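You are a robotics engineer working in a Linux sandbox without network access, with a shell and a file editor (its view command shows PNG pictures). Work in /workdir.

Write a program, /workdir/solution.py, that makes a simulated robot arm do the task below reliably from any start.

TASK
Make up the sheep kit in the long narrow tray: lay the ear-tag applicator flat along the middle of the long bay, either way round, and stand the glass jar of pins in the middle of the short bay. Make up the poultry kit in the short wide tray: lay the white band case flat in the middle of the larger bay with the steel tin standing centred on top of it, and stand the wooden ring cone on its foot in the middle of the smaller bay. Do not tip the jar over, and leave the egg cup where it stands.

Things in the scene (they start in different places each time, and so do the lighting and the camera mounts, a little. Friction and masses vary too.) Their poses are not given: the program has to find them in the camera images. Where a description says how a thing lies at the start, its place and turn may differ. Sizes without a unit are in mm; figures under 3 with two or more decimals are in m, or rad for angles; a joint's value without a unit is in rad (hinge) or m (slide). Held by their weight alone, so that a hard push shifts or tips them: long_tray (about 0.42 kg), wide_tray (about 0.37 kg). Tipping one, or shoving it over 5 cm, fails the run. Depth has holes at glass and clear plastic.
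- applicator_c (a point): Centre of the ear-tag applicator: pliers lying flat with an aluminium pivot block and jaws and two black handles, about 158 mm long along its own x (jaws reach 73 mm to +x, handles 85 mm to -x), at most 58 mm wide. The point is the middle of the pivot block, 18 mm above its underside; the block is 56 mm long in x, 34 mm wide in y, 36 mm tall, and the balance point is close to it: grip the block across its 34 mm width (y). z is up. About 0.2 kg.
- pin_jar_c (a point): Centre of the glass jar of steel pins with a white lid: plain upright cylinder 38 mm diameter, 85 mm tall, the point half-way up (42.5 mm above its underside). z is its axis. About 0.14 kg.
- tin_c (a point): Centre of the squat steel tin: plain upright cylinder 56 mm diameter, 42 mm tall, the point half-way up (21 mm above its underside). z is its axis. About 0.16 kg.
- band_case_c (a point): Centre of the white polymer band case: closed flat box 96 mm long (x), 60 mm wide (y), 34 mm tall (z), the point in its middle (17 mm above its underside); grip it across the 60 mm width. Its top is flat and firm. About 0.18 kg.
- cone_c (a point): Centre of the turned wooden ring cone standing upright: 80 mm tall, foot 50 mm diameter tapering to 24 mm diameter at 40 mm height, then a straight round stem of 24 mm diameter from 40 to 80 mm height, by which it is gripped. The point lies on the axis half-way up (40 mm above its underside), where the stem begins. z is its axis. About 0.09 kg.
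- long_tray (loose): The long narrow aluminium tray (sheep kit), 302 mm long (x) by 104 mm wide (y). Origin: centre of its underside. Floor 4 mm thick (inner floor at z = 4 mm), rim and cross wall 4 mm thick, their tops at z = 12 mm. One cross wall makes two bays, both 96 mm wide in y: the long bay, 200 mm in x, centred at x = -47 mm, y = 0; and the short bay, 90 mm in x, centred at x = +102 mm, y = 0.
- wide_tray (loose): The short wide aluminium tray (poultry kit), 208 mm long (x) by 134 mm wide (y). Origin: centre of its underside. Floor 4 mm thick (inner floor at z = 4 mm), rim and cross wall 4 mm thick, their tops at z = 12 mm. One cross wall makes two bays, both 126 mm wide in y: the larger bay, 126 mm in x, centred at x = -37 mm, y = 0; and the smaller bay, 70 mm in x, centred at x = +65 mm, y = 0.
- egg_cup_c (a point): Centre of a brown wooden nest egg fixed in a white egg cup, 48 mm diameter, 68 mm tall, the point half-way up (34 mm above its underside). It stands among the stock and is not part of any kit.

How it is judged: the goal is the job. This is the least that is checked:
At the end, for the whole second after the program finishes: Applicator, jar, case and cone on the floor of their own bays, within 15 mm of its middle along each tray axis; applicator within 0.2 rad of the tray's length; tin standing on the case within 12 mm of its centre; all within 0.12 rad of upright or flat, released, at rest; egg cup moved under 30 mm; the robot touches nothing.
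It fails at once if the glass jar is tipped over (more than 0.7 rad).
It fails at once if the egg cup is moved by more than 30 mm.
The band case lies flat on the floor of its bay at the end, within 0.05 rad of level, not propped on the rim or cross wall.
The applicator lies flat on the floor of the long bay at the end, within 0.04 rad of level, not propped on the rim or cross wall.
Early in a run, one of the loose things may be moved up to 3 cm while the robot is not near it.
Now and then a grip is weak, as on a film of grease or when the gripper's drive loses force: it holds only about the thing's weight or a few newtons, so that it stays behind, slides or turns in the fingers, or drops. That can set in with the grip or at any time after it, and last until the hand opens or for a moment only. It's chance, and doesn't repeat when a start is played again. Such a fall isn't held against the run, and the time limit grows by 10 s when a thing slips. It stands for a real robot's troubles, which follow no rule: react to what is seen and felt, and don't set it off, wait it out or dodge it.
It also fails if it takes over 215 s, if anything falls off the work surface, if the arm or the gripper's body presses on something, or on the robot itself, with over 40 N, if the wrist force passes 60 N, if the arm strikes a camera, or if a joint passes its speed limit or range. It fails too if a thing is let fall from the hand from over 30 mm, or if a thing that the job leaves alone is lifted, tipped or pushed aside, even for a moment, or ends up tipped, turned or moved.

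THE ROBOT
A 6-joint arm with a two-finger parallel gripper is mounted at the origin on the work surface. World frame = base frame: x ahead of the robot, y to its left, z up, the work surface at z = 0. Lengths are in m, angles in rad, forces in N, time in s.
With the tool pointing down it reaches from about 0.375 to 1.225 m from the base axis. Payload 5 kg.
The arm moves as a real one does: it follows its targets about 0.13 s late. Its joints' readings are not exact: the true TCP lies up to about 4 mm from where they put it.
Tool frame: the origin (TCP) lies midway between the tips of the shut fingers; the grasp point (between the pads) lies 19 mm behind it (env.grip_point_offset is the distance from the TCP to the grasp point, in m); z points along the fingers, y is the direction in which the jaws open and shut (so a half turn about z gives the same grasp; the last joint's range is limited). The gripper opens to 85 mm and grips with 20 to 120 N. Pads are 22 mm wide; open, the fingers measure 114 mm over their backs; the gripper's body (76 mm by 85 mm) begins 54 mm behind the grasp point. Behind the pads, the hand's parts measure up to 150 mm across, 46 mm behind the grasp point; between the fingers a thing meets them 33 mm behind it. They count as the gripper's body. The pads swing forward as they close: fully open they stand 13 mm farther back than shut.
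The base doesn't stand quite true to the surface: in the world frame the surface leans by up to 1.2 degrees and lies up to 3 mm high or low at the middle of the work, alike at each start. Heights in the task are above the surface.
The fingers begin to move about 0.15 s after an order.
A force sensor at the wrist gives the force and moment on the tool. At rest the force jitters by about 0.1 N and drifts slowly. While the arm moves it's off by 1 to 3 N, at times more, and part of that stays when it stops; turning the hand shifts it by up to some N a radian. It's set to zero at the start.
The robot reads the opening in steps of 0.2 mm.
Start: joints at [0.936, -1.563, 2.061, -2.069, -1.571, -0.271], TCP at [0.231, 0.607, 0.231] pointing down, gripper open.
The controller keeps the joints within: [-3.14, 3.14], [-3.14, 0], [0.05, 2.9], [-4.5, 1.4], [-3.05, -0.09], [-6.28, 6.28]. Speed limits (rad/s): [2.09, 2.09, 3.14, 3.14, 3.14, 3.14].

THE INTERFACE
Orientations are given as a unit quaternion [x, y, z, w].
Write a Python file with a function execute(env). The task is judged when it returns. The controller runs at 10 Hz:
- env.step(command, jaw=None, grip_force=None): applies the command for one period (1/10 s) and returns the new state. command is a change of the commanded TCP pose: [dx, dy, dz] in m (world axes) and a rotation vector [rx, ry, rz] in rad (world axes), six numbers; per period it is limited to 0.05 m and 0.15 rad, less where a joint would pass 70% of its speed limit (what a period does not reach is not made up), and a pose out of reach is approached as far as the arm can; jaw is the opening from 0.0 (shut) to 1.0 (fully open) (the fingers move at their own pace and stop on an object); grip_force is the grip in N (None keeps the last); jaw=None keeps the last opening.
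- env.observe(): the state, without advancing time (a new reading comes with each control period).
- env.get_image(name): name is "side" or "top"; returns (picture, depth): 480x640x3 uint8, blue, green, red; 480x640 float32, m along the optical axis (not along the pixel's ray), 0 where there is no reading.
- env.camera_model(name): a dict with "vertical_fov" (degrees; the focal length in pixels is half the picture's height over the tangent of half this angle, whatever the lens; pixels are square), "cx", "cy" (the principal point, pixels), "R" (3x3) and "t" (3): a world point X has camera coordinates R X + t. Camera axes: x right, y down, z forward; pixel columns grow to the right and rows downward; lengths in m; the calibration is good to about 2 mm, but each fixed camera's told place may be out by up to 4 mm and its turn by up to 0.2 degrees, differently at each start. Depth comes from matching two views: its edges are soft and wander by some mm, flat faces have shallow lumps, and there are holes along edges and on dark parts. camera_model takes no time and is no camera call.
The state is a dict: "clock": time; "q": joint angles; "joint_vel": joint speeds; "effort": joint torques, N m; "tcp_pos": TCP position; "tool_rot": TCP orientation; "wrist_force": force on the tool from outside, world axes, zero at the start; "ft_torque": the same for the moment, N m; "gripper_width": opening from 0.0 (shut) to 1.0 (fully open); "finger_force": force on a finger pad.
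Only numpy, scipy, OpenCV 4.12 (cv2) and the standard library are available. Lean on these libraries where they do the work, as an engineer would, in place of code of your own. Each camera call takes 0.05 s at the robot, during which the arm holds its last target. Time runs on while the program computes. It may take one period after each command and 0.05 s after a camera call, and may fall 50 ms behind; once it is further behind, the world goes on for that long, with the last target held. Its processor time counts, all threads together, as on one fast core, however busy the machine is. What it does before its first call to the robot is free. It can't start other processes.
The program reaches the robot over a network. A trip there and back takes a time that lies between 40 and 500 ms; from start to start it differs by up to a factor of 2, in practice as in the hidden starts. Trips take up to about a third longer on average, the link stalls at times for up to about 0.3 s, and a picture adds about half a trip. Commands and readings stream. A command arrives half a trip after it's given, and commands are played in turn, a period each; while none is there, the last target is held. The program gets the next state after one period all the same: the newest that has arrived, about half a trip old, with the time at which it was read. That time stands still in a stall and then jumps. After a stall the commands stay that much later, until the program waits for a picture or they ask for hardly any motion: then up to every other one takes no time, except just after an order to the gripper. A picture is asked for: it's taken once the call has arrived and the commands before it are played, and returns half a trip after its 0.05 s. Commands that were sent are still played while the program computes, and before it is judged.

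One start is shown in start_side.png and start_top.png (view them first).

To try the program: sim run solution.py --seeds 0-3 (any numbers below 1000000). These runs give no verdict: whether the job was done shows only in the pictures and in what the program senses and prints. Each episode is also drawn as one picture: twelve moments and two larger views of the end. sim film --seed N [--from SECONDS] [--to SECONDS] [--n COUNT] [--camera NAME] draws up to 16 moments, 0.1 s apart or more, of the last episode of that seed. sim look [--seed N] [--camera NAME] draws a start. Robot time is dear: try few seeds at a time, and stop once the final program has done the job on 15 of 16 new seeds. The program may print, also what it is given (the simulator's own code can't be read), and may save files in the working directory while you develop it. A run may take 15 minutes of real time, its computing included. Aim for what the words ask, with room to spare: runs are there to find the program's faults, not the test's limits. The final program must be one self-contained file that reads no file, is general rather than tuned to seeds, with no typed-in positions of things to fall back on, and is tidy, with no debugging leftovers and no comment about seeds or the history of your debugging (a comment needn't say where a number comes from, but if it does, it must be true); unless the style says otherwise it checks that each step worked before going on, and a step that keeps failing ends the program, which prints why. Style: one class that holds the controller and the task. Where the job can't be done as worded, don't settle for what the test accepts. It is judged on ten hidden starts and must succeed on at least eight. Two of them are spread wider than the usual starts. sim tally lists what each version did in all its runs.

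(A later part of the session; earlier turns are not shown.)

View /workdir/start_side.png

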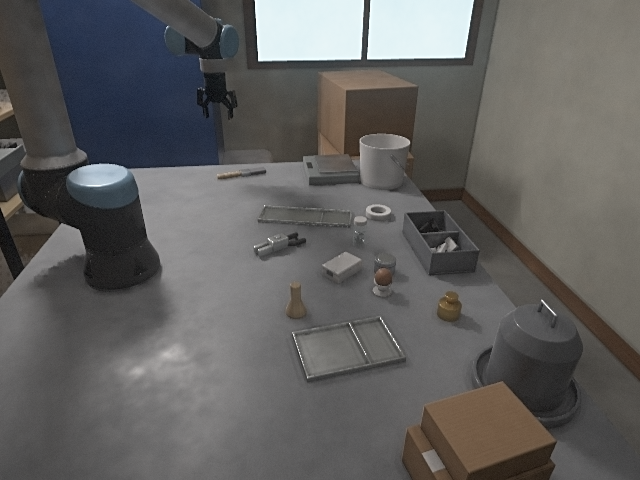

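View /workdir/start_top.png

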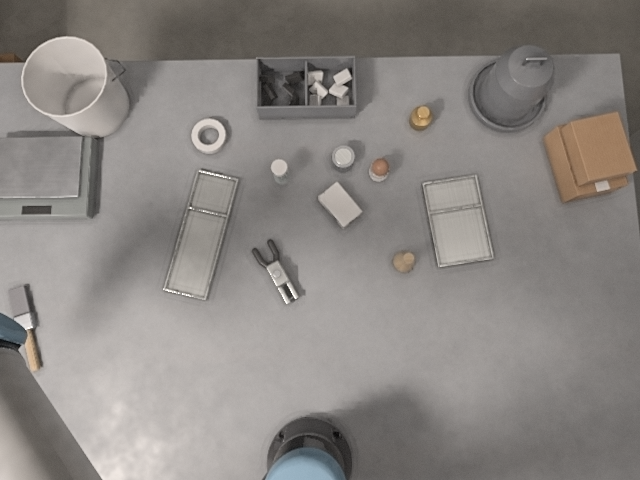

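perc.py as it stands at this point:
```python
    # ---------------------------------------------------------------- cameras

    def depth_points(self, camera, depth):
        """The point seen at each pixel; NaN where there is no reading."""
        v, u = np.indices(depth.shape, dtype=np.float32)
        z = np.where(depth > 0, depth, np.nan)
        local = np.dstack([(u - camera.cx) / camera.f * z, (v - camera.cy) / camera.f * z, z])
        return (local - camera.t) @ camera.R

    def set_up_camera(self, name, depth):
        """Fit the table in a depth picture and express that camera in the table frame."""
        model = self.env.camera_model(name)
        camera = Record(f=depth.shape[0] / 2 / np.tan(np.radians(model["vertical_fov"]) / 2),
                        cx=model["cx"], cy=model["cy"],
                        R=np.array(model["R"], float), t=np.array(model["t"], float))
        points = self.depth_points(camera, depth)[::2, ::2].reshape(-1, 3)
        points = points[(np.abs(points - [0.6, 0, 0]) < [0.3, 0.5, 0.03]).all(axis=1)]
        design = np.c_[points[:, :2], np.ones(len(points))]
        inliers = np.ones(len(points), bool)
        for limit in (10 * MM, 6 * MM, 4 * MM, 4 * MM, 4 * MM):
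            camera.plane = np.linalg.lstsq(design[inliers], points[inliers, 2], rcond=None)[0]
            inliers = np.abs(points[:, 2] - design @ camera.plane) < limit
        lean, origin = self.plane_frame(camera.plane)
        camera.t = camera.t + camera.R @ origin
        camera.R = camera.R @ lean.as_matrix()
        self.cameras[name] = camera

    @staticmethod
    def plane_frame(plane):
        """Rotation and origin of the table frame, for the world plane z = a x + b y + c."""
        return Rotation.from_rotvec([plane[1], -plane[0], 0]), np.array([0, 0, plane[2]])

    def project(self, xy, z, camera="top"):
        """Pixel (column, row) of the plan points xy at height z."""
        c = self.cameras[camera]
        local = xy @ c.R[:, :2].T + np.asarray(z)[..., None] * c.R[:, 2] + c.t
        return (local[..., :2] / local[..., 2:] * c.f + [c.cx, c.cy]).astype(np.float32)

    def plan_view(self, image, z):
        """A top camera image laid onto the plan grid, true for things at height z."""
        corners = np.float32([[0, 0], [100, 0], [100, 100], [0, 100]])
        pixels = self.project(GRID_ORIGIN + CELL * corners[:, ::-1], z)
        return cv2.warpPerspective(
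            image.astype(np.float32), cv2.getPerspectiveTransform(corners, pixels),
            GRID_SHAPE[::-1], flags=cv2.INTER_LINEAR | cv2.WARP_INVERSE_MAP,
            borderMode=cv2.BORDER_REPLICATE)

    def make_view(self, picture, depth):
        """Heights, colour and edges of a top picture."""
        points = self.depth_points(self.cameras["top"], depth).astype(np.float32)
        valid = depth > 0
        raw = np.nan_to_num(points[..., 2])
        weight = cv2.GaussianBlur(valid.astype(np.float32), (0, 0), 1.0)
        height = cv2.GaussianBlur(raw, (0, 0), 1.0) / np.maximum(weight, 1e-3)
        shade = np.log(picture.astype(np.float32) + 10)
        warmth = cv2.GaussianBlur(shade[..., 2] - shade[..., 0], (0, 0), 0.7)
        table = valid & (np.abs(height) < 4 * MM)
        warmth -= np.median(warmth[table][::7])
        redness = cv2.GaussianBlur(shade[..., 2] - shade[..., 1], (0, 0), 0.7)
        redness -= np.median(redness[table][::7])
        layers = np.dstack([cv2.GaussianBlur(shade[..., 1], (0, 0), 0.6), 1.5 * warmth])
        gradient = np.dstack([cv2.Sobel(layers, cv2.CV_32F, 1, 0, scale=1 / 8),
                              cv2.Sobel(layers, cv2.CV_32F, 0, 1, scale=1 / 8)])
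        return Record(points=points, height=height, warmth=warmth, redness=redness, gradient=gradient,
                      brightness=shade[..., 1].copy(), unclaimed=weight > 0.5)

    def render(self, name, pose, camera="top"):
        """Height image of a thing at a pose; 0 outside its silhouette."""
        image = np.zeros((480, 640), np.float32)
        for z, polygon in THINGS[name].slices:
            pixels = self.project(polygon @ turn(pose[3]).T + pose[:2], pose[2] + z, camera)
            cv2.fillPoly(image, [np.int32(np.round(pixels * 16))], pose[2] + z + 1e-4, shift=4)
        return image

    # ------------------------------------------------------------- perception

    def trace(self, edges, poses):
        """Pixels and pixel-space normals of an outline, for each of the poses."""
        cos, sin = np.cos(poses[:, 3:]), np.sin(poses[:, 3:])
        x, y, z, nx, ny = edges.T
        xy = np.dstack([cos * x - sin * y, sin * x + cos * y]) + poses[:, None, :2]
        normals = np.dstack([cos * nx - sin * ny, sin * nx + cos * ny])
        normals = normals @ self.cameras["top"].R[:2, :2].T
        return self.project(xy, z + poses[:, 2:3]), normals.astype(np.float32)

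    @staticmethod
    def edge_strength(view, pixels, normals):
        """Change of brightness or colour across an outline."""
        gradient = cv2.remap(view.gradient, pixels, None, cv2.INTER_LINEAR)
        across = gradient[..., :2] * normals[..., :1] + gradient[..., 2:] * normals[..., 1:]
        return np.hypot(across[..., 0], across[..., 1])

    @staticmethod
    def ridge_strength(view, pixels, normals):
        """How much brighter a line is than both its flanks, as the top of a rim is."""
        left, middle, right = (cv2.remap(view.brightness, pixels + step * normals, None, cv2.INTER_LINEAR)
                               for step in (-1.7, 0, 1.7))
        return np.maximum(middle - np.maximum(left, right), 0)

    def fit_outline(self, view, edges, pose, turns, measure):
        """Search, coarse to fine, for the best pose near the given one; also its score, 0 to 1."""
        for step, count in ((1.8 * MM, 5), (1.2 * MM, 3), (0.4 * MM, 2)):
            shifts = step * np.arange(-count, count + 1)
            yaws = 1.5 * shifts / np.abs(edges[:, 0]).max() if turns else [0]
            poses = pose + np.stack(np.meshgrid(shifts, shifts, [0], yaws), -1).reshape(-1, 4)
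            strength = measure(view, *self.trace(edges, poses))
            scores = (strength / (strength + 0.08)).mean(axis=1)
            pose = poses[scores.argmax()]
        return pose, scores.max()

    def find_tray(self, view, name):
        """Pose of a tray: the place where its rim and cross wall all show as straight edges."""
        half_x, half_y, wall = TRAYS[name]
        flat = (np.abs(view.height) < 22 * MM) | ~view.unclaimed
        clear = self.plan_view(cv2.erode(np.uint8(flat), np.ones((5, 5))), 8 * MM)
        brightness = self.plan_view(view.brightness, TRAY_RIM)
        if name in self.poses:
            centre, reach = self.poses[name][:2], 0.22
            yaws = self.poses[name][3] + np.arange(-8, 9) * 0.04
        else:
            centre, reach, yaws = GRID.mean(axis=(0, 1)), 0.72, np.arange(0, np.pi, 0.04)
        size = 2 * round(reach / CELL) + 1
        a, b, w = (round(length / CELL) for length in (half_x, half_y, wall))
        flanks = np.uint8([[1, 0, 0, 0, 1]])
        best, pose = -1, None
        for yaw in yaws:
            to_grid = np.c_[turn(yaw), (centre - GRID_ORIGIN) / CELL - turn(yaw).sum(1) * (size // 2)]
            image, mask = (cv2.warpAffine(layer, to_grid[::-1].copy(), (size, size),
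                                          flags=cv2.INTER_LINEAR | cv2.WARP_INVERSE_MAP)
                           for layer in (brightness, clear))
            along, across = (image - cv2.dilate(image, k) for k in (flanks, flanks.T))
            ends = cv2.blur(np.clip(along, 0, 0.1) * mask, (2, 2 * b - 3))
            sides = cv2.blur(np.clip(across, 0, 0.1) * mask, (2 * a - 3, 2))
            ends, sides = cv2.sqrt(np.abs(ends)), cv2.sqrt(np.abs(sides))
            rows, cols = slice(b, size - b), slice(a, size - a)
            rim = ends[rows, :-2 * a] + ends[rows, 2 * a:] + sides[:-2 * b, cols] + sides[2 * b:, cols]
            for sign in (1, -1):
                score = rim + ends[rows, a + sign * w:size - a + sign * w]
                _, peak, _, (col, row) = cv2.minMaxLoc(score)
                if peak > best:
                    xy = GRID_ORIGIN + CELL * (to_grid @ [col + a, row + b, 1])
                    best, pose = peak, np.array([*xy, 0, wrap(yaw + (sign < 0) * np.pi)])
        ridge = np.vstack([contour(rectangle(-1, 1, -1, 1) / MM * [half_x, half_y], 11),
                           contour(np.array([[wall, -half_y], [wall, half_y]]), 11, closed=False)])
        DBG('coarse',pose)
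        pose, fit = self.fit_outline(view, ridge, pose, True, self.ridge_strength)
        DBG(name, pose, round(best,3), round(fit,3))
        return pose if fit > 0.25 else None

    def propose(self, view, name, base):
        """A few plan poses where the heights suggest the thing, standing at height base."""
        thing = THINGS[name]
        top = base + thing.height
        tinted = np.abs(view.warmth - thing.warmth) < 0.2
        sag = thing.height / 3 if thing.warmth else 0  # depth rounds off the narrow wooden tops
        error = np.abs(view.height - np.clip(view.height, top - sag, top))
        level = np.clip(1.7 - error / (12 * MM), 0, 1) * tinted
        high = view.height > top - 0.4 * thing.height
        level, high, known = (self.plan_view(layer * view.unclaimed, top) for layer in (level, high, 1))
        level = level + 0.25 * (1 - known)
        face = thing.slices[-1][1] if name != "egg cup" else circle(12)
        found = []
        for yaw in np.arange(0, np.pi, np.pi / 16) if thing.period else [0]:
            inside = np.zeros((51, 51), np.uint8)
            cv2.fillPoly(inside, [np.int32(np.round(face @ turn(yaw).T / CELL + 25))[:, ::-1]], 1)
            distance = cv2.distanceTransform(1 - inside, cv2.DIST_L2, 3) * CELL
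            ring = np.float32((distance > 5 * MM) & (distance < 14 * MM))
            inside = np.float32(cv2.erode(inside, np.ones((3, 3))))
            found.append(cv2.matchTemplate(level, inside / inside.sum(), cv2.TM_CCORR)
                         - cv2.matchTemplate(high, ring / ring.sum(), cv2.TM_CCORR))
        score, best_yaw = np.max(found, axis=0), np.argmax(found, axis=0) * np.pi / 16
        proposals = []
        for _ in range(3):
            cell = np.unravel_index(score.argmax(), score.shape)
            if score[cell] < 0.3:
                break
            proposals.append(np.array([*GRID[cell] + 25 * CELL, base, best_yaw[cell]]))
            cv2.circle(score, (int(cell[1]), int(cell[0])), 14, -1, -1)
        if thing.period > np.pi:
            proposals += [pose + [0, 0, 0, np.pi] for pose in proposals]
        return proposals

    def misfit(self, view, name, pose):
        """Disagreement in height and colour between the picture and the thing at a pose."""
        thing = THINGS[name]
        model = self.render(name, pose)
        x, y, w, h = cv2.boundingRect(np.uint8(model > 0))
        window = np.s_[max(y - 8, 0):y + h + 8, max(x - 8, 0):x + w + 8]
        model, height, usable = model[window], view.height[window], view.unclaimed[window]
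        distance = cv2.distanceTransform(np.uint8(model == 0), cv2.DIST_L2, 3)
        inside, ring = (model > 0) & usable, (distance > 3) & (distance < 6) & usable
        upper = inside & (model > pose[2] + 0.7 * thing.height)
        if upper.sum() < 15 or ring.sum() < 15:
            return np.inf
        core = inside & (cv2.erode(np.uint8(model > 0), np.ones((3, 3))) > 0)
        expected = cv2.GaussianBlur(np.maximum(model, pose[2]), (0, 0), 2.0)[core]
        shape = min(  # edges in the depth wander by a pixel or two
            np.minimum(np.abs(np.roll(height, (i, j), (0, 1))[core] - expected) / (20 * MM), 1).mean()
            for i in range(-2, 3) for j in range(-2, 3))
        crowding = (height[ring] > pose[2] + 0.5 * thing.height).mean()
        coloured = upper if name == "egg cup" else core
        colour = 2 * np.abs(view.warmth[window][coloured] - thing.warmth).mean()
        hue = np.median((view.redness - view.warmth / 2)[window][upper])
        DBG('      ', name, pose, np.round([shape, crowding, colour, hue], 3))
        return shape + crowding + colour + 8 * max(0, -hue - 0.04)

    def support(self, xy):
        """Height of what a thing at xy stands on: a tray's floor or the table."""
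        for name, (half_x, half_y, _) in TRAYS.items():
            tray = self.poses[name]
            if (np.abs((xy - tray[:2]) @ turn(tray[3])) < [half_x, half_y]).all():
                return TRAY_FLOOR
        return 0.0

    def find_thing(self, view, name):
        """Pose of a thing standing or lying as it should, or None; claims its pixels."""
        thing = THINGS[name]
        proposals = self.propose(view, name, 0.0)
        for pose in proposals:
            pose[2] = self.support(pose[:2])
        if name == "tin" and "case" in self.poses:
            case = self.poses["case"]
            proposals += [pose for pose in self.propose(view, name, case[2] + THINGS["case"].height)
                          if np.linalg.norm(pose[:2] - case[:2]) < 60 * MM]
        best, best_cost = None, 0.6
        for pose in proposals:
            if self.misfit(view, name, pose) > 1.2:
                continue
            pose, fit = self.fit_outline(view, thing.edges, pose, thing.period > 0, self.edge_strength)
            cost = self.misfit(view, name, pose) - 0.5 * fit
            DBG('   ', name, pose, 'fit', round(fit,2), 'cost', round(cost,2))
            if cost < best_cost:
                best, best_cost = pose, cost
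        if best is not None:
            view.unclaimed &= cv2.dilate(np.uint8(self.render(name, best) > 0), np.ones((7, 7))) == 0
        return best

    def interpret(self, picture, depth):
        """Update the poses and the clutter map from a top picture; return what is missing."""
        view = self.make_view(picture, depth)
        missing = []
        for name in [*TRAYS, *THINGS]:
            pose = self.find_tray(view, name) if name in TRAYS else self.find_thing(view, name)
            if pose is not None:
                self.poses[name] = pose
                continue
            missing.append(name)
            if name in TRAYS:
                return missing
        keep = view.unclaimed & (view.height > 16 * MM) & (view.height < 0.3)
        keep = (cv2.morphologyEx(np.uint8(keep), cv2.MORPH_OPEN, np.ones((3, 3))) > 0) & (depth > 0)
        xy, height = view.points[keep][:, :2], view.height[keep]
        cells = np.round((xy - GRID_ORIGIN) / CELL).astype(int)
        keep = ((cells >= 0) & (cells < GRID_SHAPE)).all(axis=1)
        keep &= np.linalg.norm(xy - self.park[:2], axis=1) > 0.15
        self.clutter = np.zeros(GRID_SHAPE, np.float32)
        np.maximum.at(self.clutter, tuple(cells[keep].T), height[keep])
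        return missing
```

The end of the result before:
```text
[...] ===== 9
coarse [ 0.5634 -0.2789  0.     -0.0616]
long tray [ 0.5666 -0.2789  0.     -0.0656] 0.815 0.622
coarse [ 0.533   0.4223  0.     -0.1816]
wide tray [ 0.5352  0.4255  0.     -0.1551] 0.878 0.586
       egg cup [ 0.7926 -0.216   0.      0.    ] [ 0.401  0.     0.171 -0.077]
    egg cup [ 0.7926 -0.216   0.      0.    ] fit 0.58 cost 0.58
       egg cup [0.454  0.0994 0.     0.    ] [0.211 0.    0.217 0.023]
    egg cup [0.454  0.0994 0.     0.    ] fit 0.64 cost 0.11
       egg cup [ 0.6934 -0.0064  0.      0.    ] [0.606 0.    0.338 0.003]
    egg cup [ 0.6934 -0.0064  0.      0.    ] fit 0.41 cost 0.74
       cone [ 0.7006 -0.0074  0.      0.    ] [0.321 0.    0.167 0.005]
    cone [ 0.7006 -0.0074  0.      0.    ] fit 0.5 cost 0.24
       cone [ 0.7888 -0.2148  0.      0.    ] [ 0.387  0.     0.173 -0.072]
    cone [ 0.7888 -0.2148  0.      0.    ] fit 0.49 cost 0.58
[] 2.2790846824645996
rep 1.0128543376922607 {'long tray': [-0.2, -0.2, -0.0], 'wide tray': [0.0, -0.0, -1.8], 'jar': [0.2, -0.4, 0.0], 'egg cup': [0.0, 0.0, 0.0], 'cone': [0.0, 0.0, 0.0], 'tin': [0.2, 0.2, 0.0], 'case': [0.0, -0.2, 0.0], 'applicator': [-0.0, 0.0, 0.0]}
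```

```bash
cd /workdir; python3 - <<'E'
s=open('perc.py').read()
def R(a,b):
    global s
    assert a in s,a
    s=s.replace(a,b)
R('''            along, across = (image - cv2.dilate(image, k) for k in (flanks, flanks.T))
            ends = cv2.blur(np.clip(along, 0, 0.1) * mask, (2, 2 * b - 3))
            sides = cv2.blur(np.clip(across, 0, 0.1) * mask, (2 * a - 3, 2))
''','''            along, across = (np.abs(cv2.Sobel(image, cv2.CV_32F, *axis, scale=1 / 8))
                             for axis in ((1, 0), (0, 1)))
            ends = cv2.blur(np.clip(along - across, 0, 0.05) * mask, (3, 2 * b - 3))
            sides = cv2.blur(np.clip(across - along, 0, 0.05) * mask, (2 * a - 3, 3))
''')
R("        flanks = np.uint8([[1, 0, 0, 0, 1]])\n        best, pose = -1, None\n","        candidates = []\n")
R("self.plan_view(view.brightness, TRAY_RIM)","self.plan_view(cv2.GaussianBlur(view.brightness, (0, 0), 0.6), 8 * MM)")
R('''                if peak > best:
                    xy = GRID_ORIGIN + CELL * (to_grid @ [col + a, row + b, 1])
                    best, pose = peak, np.array([*xy, 0, wrap(yaw + (sign < 0) * np.pi)])
''','''                xy = GRID_ORIGIN + CELL * (to_grid @ [col + a, row + b, 1])
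                candidates.append((peak, *xy, 0, wrap(yaw + (sign < 0) * np.pi)))
''')
i=s.index("        DBG('coarse'"); j=s.index("    def propose")
s=s[:i]+'''        fits = [self.fit_outline(view, ridge, np.array(candidate[1:]), True, self.ridge_strength)
                for candidate in sorted(candidates)[-3:]]
        pose, fit = max(fits, key=lambda result: result[1])
        DBG(name, pose, round(fit,3), np.array(sorted(candidates)[-1]), [round(c[0],2) for c in sorted(candidates) if abs(wrap(c[4]-pose[3]))>.3 or np.hypot(c[1]-pose[0],c[2]-pose[1])>.03][-1:], np.round([f[1] for f in fits],2))
        return pose if fit > 0.3 else None

'''+s[j:]
R("        hue = np.median","        peak = np.percentile(height[upper], 90) - pose[2]\n        shape += max(0, thing.height - peak - 10 * MM) / (25 * MM)\n        hue = np.median")
open('perc.py','w').write(s)
E
export OPENBLAS_NUM_THREADS=1; python3 tp.py | grep -E "^(===|rep|long|wide|    (egg|cone))" | grep -vE "cost (0\.[7-9]|1)"
```

```text
===== 0
long tray [ 0.6029  0.3967  0.     -0.1534] 0.442 [ 1.0281  0.6039  0.3977  0.     -0.1416] [0.87] [0.44 0.44 0.44]
wide tray [ 0.433  -0.305   0.      0.0724] 0.756 [ 1.0054  0.4274 -0.3072  0.      0.08  ] [0.84] [0.76 0.76 0.76]
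    egg cup [ 0.7664 -0.2356  0.      0.    ] fit 0.58 cost 0.44
    egg cup [ 0.6242 -0.0238  0.      0.    ] fit 0.62 cost 0.11
    cone [0.6564 0.1638 0.     0.    ] fit 0.57 cost 0.11
rep 1.1764495372772217 {'long tray': [0.0, -0.0, 0.0], 'wide tray': [0.0, 0.2, -0.0], 'jar': [0.0, 0.0, 0.0], 'egg cup': [-1.8, 0.2, 0.0], 'cone': [0.0, 0.0, 0.0], 'tin': [0.0, 0.0, 0.0], 'case': [0.0, 0.0, 0.0], 'applicator': [0.0, 0.2, 3.5]}
===== 1
long tray [ 0.5155 -0.2445  0.      0.0066] 0.492 [ 0.9672  0.5123 -0.2427  0.     -0.0216] [0.85] [0.49 0.49 0.49]
wide tray [0.4088 0.3985 0.     0.0547] 0.599 [0.9854 0.4164 0.3932 0.     0.08  ] [0.82] [0.6 0.6 0.6]
    egg cup [ 0.793  -0.1998  0.      0.    ] fit 0.57 cost 0.35
    egg cup [0.701 0.097 0.    0.   ] fit 0.41 cost 0.55
    egg cup [ 0.4526 -0.1336  0.      0.    ] fit 0.66 cost 0.0
    cone [0.7004 0.0976 0.     0.    ] fit 0.55 cost 0.1
rep 1.1735682487487793 {'long tray': [0.2, -0.0, 0.0], 'wide tray': [0.0, 0.2, 1.2], 'jar': [-0.0, 0.0, 0.0], 'egg cup': [0.0, -0.2, 0.0], 'cone': [-0.4, 0.0, 0.0], 'tin': [0.0, 0.0, 0.0], 'case': [0.2, 0.0, 0.0], 'applicator': [2.0, -0.2, -7.1]}
===== 2
long tray [ 0.3947  0.3496  0.     -0.206 ] 0.626 [ 0.988   0.3871  0.3423  0.     -0.1816] [0.87] [0.63 0.62 0.62]
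wide tray [ 0.4936 -0.4195  0.      0.0606] 0.584 [ 1.0135  0.4864 -0.4263  0.      0.04  ] [0.83] [0.58 0.58 0.58]
    egg cup [0.5106 0.0062 0.     0.    ] fit 0.51 cost 0.68
    egg cup [0.5842 0.1442 0.     0.    ] fit 0.63 cost 0.08
    cone [0.5164 0.0128 0.     0.    ] fit 0.59 cost 0.15
rep 1.5230534076690674 {'long tray': [0.0, -0.0, 0.3], 'wide tray': [-0.0, -0.1, 1.2], 'jar': [0.0, 0.0, 0.0], 'egg cup': [0.4, 0.0, 0.0], 'cone': [0.0, 0.0, 0.0], 'tin': [-0.2, 0.0, 0.0], 'case': [0.0, 0.0, 0.0], 'applicator': [-0.4, 0.0, 0.0]}
===== 3
long tray [ 0.535  -0.4561  0.      0.0901] 0.641 [ 0.9552  0.5418 -0.4575  0.      0.08  ] [0.83] [0.64 0.64 0.64]
wide tray [0.4482 0.2329 0.     0.0108] 0.523 [0.9598 0.454  0.2329 0.     0.04  ] [0.82] [0.52 0.52 0.52]
    egg cup [ 0.7726 -0.2066  0.      0.    ] fit 0.56 cost 0.45
    egg cup [ 0.5786 -0.1932  0.      0.    ] fit 0.47 cost 0.44
    egg cup [ 0.4666 -0.011   0.      0.    ] fit 0.69 cost -0.09
    cone [ 0.58   -0.1944  0.      0.    ] fit 0.59 cost 0.02
rep 1.1739752292633057 {'long tray': [-0.0, 0.2, 0.0], 'wide tray': [-0.2, 0.1, -0.0], 'jar': [0.2, -0.2, 0.0], 'egg cup': [0.2, 0.0, 0.0], 'cone': [0.0, -0.2, 0.0], 'tin': [0.0, 0.0, 0.0], 'case': [0.0, -0.2, 0.0], 'applicator': [0.0, 0.0, -2.2]}
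===== 4
long tray [0.4567 0.4274 0.     0.0699] 0.644 [0.9602 0.4499 0.426  0.     0.08  ] [0.79] [0.64 0.64 0.64]
wide tray [ 0.4656 -0.2751  0.      0.2076] 0.491 [ 0.9745  0.4742 -0.2759  0.      0.24  ] [0.83] [0.49 0.49 0.49]
    egg cup [ 0.7606 -0.2274  0.      0.    ] fit 0.61 cost 0.57
    egg cup [ 0.581  -0.1278  0.      0.    ] fit 0.49 cost 0.37
    egg cup [ 0.6838 -0.002   0.      0.    ] fit 0.63 cost 0.02
    cone [ 0.5834 -0.13    0.      0.    ] fit 0.59 cost -0.0
rep 1.2535061836242676 {'long tray': [0.2, -0.0, -0.0], 'wide tray': [-0.2, 0.1, 0.0], 'jar': [0.0, 0.4, 0.0], 'egg cup': [0.0, 0.2, 0.0], 'cone': [0.2, 0.0, 0.0], 'tin': [0.0, 0.0, 0.0], 'case': [0.0, 0.0, 0.0], 'applicator': [0.0, 0.0, 0.0]}
===== 5
long tray [0.573  0.3121 0.     0.1019] 0.548 [0.9523 0.5734 0.3067 0.     0.12  ] [0.84] [0.55 0.55 0.55]
wide tray [ 0.391  -0.2976  0.     -0.1545] 0.531 [ 0.9785  0.3865 -0.2985  0.     -0.1416] [0.82] [0.53 0.4  0.53]
    egg cup [ 0.8006 -0.2462  0.      0.    ] fit 0.57 cost 0.69
    egg cup [ 0.5466 -0.1974  0.      0.    ] fit 0.43 cost 0.6
    egg cup [0.615 0.183 0.    0.   ] fit 0.63 cost 0.12
    cone [ 0.5506 -0.2008  0.      0.    ] fit 0.55 cost 0.16
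rep 1.2373642921447754 {'long tray': [0.1, -0.2, -0.3], 'wide tray': [-0.2, -0.3, 0.0], 'jar': [0.0, 0.0, 0.0], 'egg cup': [0.2, 0.0, 0.0], 'cone': [0.0, 0.0, 0.0], 'tin': [0.0, 0.0, 0.0], 'case': [0.0, 0.0, -2.6], 'applicator': [0.0, -0.4, 7.1]}
===== 6
long tray [ 0.4335 -0.3491  0.     -0.0403] 0.531 [ 0.9537  0.4409 -0.3522  0.     -0.0216] [0.78] [0.53 0.53 0.53]
wide tray [0.5764 0.3985 0.     0.2382] 0.656 [0.9469 0.5731 0.3908 0.     0.28  ] [0.78] [0.66 0.65 0.65]
    egg cup [ 0.7562 -0.2236  0.      0.    ] fit 0.55 cost 0.28
    egg cup [0.7022 0.1326 0.     0.    ] fit 0.57 cost 0.08
    cone [0.5636 0.157  0.     0.    ] fit 0.51 cost 0.21
rep 1.0834989547729492 {'long tray': [0.1, -0.0, -0.0], 'wide tray': [0.3, 0.1, -1.8], 'jar': [0.0, -0.2, 0.0], 'egg cup': [0.0, -0.2, 0.0], 'cone': [-0.2, 0.0, 0.0], 'tin': [-0.2, 0.0, 0.0], 'case': [0.0, 0.0, 0.0], 'applicator': [0.2, 0.2, 11.9]}
===== 7
long tray [ 0.4942 -0.3005  0.     -0.1235] 0.682 [ 0.9861  0.4863 -0.3037  0.     -0.1016] [0.82] [0.68 0.68 0.68]
wide tray [ 0.4482  0.3948  0.     -0.1487] 0.664 [ 1.0136  0.4423  0.3905  0.     -0.1416] [0.85] [0.66 0.66 0.66]
    egg cup [ 0.6204 -0.1754  0.      0.    ] fit 0.62 cost 0.04
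    cone [ 0.6454 -0.0578  0.      0.    ] fit 0.58 cost 0.07
rep 1.3997938632965088 {'long tray': [0.2, -0.2, 0.3], 'wide tray': [-0.0, -0.0, 0.0], 'jar': [0.2, 0.0, 0.0], 'egg cup': [0.2, 0.2, 0.0], 'cone': [0.0, 0.0, 0.0], 'tin': [0.0, -0.2, 0.0], 'case': [0.0, 0.0, 0.0], 'applicator': [0.0, 0.4, 3.5]}
===== 8
long tray [ 0.5644 -0.4163  0.      0.0518] 0.658 [ 1.0238  0.5727 -0.4079  0.      0.04  ] [0.85] [0.66 0.66 0.66]
wide tray [ 0.4227  0.2319  0.     -0.2022] 0.674 [ 0.9777  0.4317  0.2365  0.     -0.1816] [0.83] [0.67 0.67 0.67]
    egg cup [0.5708 0.1582 0.     0.    ] fit 0.48 cost 0.56
    egg cup [0.6532 0.1386 0.     0.    ] fit 0.64 cost -0.02
    cone [0.57  0.161 0.    0.   ] fit 0.57 cost 0.0
rep 1.0708646774291992 {'long tray': [0.1, 0.1, -0.0], 'wide tray': [-0.1, -0.2, 0.0], 'jar': [0.0, 0.0, 0.0], 'egg cup': [0.0, 0.0, 0.0], 'cone': [0.0, 0.4, 0.0], 'tin': [0.0, 0.0, 0.0], 'case': [0.0, 0.0, 0.0], 'applicator': [-1.4, -1.0, 10.6]}
===== 9
long tray [ 0.5664 -0.279   0.     -0.0656] 0.624 [ 0.9393  0.5723 -0.2883  0.     -0.1016] [0.8] [0.62 0.62 0.62]
wide tray [ 0.535   0.4256  0.     -0.1604] 0.587 [ 0.9677  0.5398  0.416   0.     -0.1416] [0.82] [0.59 0.58 0.59]
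    egg cup [0.454  0.0994 0.     0.    ] fit 0.64 cost 0.11
    cone [ 0.7006 -0.0074  0.      0.    ] fit 0.5 cost 0.31
rep 1.2652294635772705 {'long tray': [0.0, 0.0, -0.3], 'wide tray': [0.1, -0.0, 0.0], 'jar': [0.2, -0.4, 0.0], 'egg cup': [0.0, 0.0, 0.0], 'cone': [0.0, 0.0, 0.0], 'tin': [0.2, 0.2, 0.0], 'case': [0.0, -0.2, 0.0], 'applicator': [-0.0, 0.0, 0.0]}
```

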